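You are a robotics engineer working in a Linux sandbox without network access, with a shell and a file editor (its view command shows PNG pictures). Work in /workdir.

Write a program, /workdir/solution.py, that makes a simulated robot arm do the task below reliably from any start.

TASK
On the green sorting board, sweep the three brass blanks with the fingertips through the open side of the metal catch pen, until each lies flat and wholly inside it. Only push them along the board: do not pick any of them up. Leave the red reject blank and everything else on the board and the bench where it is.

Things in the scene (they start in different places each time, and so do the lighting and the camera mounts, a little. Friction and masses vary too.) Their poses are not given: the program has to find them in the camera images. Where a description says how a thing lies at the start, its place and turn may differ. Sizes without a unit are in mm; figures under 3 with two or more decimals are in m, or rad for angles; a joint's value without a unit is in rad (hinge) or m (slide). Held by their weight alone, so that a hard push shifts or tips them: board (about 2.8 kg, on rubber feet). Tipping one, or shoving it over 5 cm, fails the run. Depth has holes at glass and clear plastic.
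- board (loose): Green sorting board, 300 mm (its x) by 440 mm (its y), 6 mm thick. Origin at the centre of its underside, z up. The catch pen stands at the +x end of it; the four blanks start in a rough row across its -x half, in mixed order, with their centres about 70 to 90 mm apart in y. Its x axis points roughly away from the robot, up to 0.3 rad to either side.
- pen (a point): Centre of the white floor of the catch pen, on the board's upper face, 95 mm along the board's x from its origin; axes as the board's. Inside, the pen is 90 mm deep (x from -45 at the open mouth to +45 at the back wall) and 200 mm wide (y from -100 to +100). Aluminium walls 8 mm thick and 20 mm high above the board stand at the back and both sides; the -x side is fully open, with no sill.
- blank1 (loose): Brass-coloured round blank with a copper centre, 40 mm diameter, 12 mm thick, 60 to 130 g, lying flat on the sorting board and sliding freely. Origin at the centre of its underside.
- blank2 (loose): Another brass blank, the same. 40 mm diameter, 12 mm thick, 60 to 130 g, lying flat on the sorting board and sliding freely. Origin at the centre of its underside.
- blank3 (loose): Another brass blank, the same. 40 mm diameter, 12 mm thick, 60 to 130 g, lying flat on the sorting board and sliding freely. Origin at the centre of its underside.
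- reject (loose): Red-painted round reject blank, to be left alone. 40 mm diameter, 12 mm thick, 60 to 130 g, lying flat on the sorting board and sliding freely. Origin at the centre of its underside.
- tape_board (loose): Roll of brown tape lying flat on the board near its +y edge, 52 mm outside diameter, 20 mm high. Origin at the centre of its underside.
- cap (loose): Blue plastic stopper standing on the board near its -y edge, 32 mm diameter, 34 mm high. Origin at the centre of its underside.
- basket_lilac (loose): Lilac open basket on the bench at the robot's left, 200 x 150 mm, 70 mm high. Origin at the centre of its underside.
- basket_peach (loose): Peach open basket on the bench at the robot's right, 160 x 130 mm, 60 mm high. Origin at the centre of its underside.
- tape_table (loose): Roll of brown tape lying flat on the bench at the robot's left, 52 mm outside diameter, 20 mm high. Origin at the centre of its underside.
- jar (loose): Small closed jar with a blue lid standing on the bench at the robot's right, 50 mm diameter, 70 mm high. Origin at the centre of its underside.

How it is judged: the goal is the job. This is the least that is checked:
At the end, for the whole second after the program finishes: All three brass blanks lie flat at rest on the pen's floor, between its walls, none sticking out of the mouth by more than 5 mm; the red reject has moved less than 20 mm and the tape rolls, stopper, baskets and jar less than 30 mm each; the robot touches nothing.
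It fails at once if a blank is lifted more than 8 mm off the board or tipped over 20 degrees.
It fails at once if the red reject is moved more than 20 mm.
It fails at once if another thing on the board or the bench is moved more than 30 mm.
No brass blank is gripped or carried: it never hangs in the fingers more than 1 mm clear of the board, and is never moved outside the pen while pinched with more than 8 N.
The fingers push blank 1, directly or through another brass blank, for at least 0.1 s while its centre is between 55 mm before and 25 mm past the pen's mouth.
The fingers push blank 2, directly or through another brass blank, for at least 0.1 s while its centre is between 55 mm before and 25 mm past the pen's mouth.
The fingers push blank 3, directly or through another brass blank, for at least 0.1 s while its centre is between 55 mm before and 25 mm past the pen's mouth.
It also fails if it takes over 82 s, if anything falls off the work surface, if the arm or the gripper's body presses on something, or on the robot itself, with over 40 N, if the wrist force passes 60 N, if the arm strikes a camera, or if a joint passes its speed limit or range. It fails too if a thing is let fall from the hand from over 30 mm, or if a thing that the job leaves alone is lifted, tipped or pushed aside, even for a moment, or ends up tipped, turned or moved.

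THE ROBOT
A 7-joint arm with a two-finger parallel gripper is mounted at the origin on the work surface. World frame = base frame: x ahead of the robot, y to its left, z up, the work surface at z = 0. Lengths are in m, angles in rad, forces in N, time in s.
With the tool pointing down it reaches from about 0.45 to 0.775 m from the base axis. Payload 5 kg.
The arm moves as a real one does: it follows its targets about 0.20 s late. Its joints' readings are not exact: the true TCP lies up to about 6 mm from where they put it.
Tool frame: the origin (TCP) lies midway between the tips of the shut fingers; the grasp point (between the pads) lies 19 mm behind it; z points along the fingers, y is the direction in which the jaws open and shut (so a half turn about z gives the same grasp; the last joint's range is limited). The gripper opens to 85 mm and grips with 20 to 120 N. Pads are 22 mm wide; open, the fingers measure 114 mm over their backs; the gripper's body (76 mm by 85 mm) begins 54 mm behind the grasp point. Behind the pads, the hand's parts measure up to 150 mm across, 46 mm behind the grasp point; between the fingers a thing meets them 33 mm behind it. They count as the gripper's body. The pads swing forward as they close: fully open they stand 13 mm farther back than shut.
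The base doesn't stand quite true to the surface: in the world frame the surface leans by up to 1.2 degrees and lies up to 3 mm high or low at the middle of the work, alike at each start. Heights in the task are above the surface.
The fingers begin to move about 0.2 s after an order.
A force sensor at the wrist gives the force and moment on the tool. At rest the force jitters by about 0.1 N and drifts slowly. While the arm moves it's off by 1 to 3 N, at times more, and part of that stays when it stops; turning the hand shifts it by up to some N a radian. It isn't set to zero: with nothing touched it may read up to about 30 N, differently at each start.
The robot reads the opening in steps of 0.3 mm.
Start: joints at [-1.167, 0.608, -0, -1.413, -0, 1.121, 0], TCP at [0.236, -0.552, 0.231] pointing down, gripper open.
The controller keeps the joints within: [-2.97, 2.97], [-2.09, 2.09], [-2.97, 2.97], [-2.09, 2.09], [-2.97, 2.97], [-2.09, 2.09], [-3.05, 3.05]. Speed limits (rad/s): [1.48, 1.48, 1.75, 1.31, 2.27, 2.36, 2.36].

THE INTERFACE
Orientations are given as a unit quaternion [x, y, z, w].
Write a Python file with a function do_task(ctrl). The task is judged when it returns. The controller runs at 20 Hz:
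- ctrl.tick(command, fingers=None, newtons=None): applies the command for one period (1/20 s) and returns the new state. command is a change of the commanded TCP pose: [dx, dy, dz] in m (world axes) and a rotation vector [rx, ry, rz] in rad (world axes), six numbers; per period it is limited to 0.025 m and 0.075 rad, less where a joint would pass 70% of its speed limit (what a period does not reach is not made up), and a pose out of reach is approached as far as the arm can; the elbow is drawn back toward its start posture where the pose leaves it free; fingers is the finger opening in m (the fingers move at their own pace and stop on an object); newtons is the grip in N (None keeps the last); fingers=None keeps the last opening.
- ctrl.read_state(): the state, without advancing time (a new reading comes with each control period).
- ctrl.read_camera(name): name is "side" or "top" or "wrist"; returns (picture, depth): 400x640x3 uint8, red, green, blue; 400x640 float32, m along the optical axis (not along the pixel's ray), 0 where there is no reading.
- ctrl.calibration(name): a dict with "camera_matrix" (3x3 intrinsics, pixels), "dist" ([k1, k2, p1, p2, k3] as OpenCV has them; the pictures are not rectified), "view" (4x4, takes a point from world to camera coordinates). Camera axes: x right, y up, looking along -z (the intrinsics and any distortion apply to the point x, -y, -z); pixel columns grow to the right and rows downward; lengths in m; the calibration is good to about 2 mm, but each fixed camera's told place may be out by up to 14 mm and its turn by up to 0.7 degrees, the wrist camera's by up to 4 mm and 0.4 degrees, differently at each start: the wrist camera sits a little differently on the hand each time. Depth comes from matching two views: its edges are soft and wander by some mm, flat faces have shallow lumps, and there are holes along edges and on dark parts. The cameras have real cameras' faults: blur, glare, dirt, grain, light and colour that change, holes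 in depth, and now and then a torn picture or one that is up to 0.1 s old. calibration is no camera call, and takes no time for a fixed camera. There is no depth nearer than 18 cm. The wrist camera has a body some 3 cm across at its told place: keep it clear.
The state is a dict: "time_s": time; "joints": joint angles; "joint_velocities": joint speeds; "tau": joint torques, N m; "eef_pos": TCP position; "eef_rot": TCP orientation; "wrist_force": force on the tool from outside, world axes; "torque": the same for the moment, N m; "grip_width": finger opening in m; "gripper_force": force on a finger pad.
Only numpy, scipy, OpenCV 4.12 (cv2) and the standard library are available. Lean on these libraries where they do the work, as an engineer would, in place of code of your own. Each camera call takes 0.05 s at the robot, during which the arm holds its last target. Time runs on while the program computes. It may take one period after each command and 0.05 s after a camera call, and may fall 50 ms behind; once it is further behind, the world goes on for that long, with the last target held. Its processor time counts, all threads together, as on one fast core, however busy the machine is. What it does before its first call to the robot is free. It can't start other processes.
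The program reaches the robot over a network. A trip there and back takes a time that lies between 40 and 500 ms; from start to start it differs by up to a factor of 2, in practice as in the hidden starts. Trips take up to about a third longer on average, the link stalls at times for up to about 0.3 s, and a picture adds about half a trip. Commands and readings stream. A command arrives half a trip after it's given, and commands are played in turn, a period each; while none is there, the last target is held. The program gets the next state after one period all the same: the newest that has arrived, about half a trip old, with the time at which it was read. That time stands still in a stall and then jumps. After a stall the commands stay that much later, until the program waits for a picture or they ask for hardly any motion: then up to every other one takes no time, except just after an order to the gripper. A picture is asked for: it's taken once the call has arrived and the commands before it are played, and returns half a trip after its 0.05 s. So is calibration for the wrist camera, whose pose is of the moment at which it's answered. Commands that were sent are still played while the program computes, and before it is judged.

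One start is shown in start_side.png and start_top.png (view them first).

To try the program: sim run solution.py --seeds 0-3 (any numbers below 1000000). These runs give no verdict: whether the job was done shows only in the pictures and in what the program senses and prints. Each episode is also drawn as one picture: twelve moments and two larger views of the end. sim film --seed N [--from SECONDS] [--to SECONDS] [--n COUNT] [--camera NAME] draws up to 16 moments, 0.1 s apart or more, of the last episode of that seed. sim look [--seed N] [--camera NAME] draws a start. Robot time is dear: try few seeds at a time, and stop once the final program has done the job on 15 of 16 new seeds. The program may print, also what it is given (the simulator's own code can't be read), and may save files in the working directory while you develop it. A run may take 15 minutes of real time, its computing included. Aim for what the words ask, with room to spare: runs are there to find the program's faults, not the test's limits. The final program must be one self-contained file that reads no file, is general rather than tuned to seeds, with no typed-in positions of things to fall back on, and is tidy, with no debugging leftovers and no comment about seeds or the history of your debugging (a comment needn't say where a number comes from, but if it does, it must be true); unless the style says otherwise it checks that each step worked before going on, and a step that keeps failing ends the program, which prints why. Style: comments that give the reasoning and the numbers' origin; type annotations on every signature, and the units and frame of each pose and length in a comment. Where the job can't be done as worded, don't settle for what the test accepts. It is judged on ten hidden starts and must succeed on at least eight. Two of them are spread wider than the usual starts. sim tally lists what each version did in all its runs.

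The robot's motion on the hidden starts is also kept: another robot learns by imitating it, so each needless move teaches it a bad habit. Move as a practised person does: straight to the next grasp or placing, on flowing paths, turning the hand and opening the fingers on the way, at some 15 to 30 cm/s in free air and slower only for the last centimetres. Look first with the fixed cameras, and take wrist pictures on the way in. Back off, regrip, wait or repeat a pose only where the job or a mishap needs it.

View /workdir/start_side.png

View /workdir/start_top.png

```bash
cd /workdir; ls -la; sim --help; sim run --help; sim look --help; sim film --help; nproc; python3 -V
```

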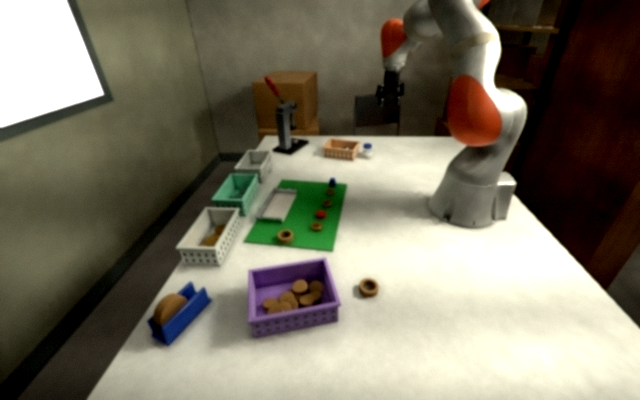

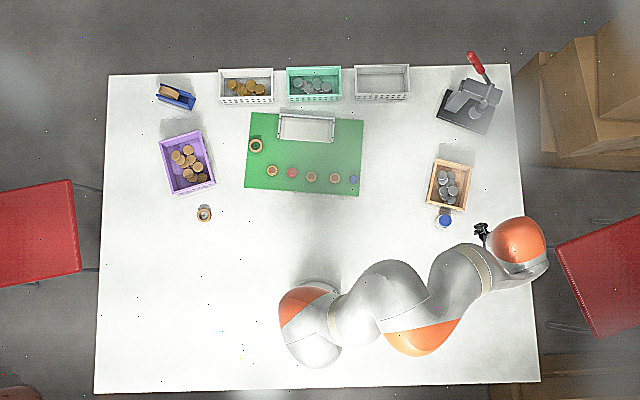

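```text
total 764
drwxr-xr-x  3 agent agent   4096 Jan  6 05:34 .
drwxr-xr-x 23 root  root    4096 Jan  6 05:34 ..
drwxr-xr-x  2 agent agent   4096 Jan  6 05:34 pics
-rw-r--r--  1 agent agent 317199 Jan  1  1970 start_side.png
-rw-r--r--  1 agent agent 447251 Jan  1  1970 start_top.png
usage: sim [-h] {run,look,film,tally} ...

positional arguments:
  {run,look,film,tally}

options:
  -h, --help            show this help message and exit
usage: sim run [-h] [--seeds SEEDS] [--film] program

positional arguments:
  program

options:
  -h, --help     show this help message and exit
  --seeds SEEDS
  --film
usage: sim look [-h] [--seed SEED] [--camera CAMERA]

options:
  -h, --help       show this help message and exit
  --seed SEED
  --camera CAMERA
usage: sim film [-h] [--seed SEED] [--from START] [--to STOP] [--n N]
                [--camera CAMERA]

options:
  -h, --help       show this help message and exit
  --seed SEED
  --from START
  --to STOP
  --n N
  --camera CAMERA
4
Python 3.13.15
```

```bash
cd /workdir; mkdir -p data; cat > probe.py <<'E'
import numpy as np, pickle, time, os
def do_task(ctrl):
    np.set_printoptions(precision=4,suppress=True)
    s=ctrl.read_state(); print(s)
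    d={}
    for n in ['top','side','wrist']:
        c=ctrl.calibration(n); print(n,c)
        d[n]=(ctrl.read_camera(n),c); print(ctrl.read_state()['time_s'])
    d['s']=s
    k=len(os.listdir('/workdir/data'))
    pickle.dump(d,open(f'/workdir/data/p{k}.pkl','wb'))
E
sim run probe.py --seeds 0; ls data pics
```

```text
seed 0: ran (2.49 s)
  peaks (forces smoothed over 0.04 s; joint_speed as a share of its limit): {'wrist_N': 0.07, 'joint_speed': 0.0}
  printed:
    {'time_s': 0.0, 'joints': array([-1.167 ,  0.6078,  0.    , -1.4132,  0.    ,  1.1206,  0.    ]), 'joint_velocities': array([-0.0024, -0.0009, -0.0017, -0.0003,  0.0012,  0.0039,  0.0004]), 'tau': array([ -0.6533, -57.7749,  -0.9013,  24.1233,  -0.6854,  -0.0428,
             0.0055]), 'eef_pos': array([ 0.2357, -0.5517,  0.2313]), 'eef_rot': array([ 0.8345, -0.5509,  0.    , -0.    ]), 'wrist_force': array([  8.0576,  15.4644, -25.9015]), 'torque': array([ 0.4983, -0.031 ,  0.134 ]), 'gripper_force': 0.0, 'grip_width': 0.085408}
    top {'camera_matrix': array([[489.59,   0.  , 316.41],
           [  0.  , 489.59, 177.19],
           [  0.  ,   0.  ,   1.  ]]), 'dist': array([0., 0., 0., 0., 0.]), 'view': array([[-0.0129, -0.9998, -0.016 , -0.0269],
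           [ 0.9815, -0.0158,  0.1906, -0.5124],
           [-0.1908, -0.0133,  0.9815, -1.7513],
           [ 0.    ,  0.    ,  0.    ,  1.    ]])}
    0.2333
    side {'camera_matrix': array([[293.1111,   0.    , 323.3667],
           [  0.    , 293.1111, 195.9222],
           [  0.    ,   0.    ,   1.    ]]), 'dist': array([0., 0., 0., 0., 0.]), 'view': array([[-0.9981, -0.0601,  0.0164,  0.5106],
           [ 0.0457, -0.5283,  0.8478, -0.0617],
           [-0.0423,  0.8469,  0.5301, -1.1111],
           [ 0.    ,  0.    ,  0.    ,  1.    ]])}
    0.55
    wrist {'camera_matrix': array([[490.5 ,   0.  , 316.42],
           [  0.  , 490.5 , 177.2 ],
           [  0.  ,   0.  ,   1.  ]]), 'dist': array([-0.,  0.,  0.,  0.,  0.]), 'view': array([[-0.9197, -0.3925,  0.0006,  0.012 ],
           [ 0.3763, -0.8822, -0.2832, -0.5369],
           [ 0.1116, -0.2602,  0.9591, -0.5496],
           [ 0.    ,  0.    ,  0.    ,  1.    ]])}
    1.1
1 run
data:
p0.pkl

pics:
```

```bash
cd /workdir; cat > v.py <<'E'
import pickle,numpy as np,cv2
from scipy.spatial.transform import Rotation as R
np.set_printoptions(precision=4,suppress=True)
d=pickle.load(open('data/p0.pkl','rb'))
s=d['s'];V=np.linalg.inv(d['wrist'][1]['view'])
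Rt=R.from_quat(s['eef_rot']).as_matrix();print(Rt)
print(Rt.T@(V[:3,3]-s['eef_pos']),Rt.T@V[:3,:3])
print(np.linalg.inv(d['top'][1]['view']))
(im,dp),c=d['top']
a=cv2.resize(im[90:220,220:400],None,fx=4,fy=4,interpolation=cv2.INTER_CUBIC)[...,::-1]
x=dp[90:220,220:400];m=np.median(x)
b=cv2.applyColorMap(cv2.resize(np.clip((x-m)*1500+128,0,255).astype('u1'),None,fx=4,fy=4,interpolation=0),cv2.COLORMAP_JET)
(im,dp),c=d['wrist']
w=np.hstack([im[...,::-1],cv2.applyColorMap(np.clip(dp*400,0,255).astype('u1'),2),np.zeros((400,160,3),'u1')])
cv2.imwrite('o.png',np.vstack([np.hstack([a,b]),w]))
E
python3 v.py
```

View /workdir/o.png

```text
[[ 0.3929 -0.9196  0.    ]
 [-0.9196 -0.3929  0.    ]
 [ 0.     -0.     -1.    ]]
[ 0.0706 -0.0119 -0.1437] [[-0.0004  0.9591  0.2832]
 [ 1.      0.0006 -0.0004]
 [-0.0006  0.2832 -0.9591]]
[[-0.0129  0.9815 -0.1908  0.1685]
 [-0.9998 -0.0158 -0.0133 -0.0582]
 [-0.016   0.1906  0.9815  1.8162]
 [ 0.      0.      0.      1.    ]]
```

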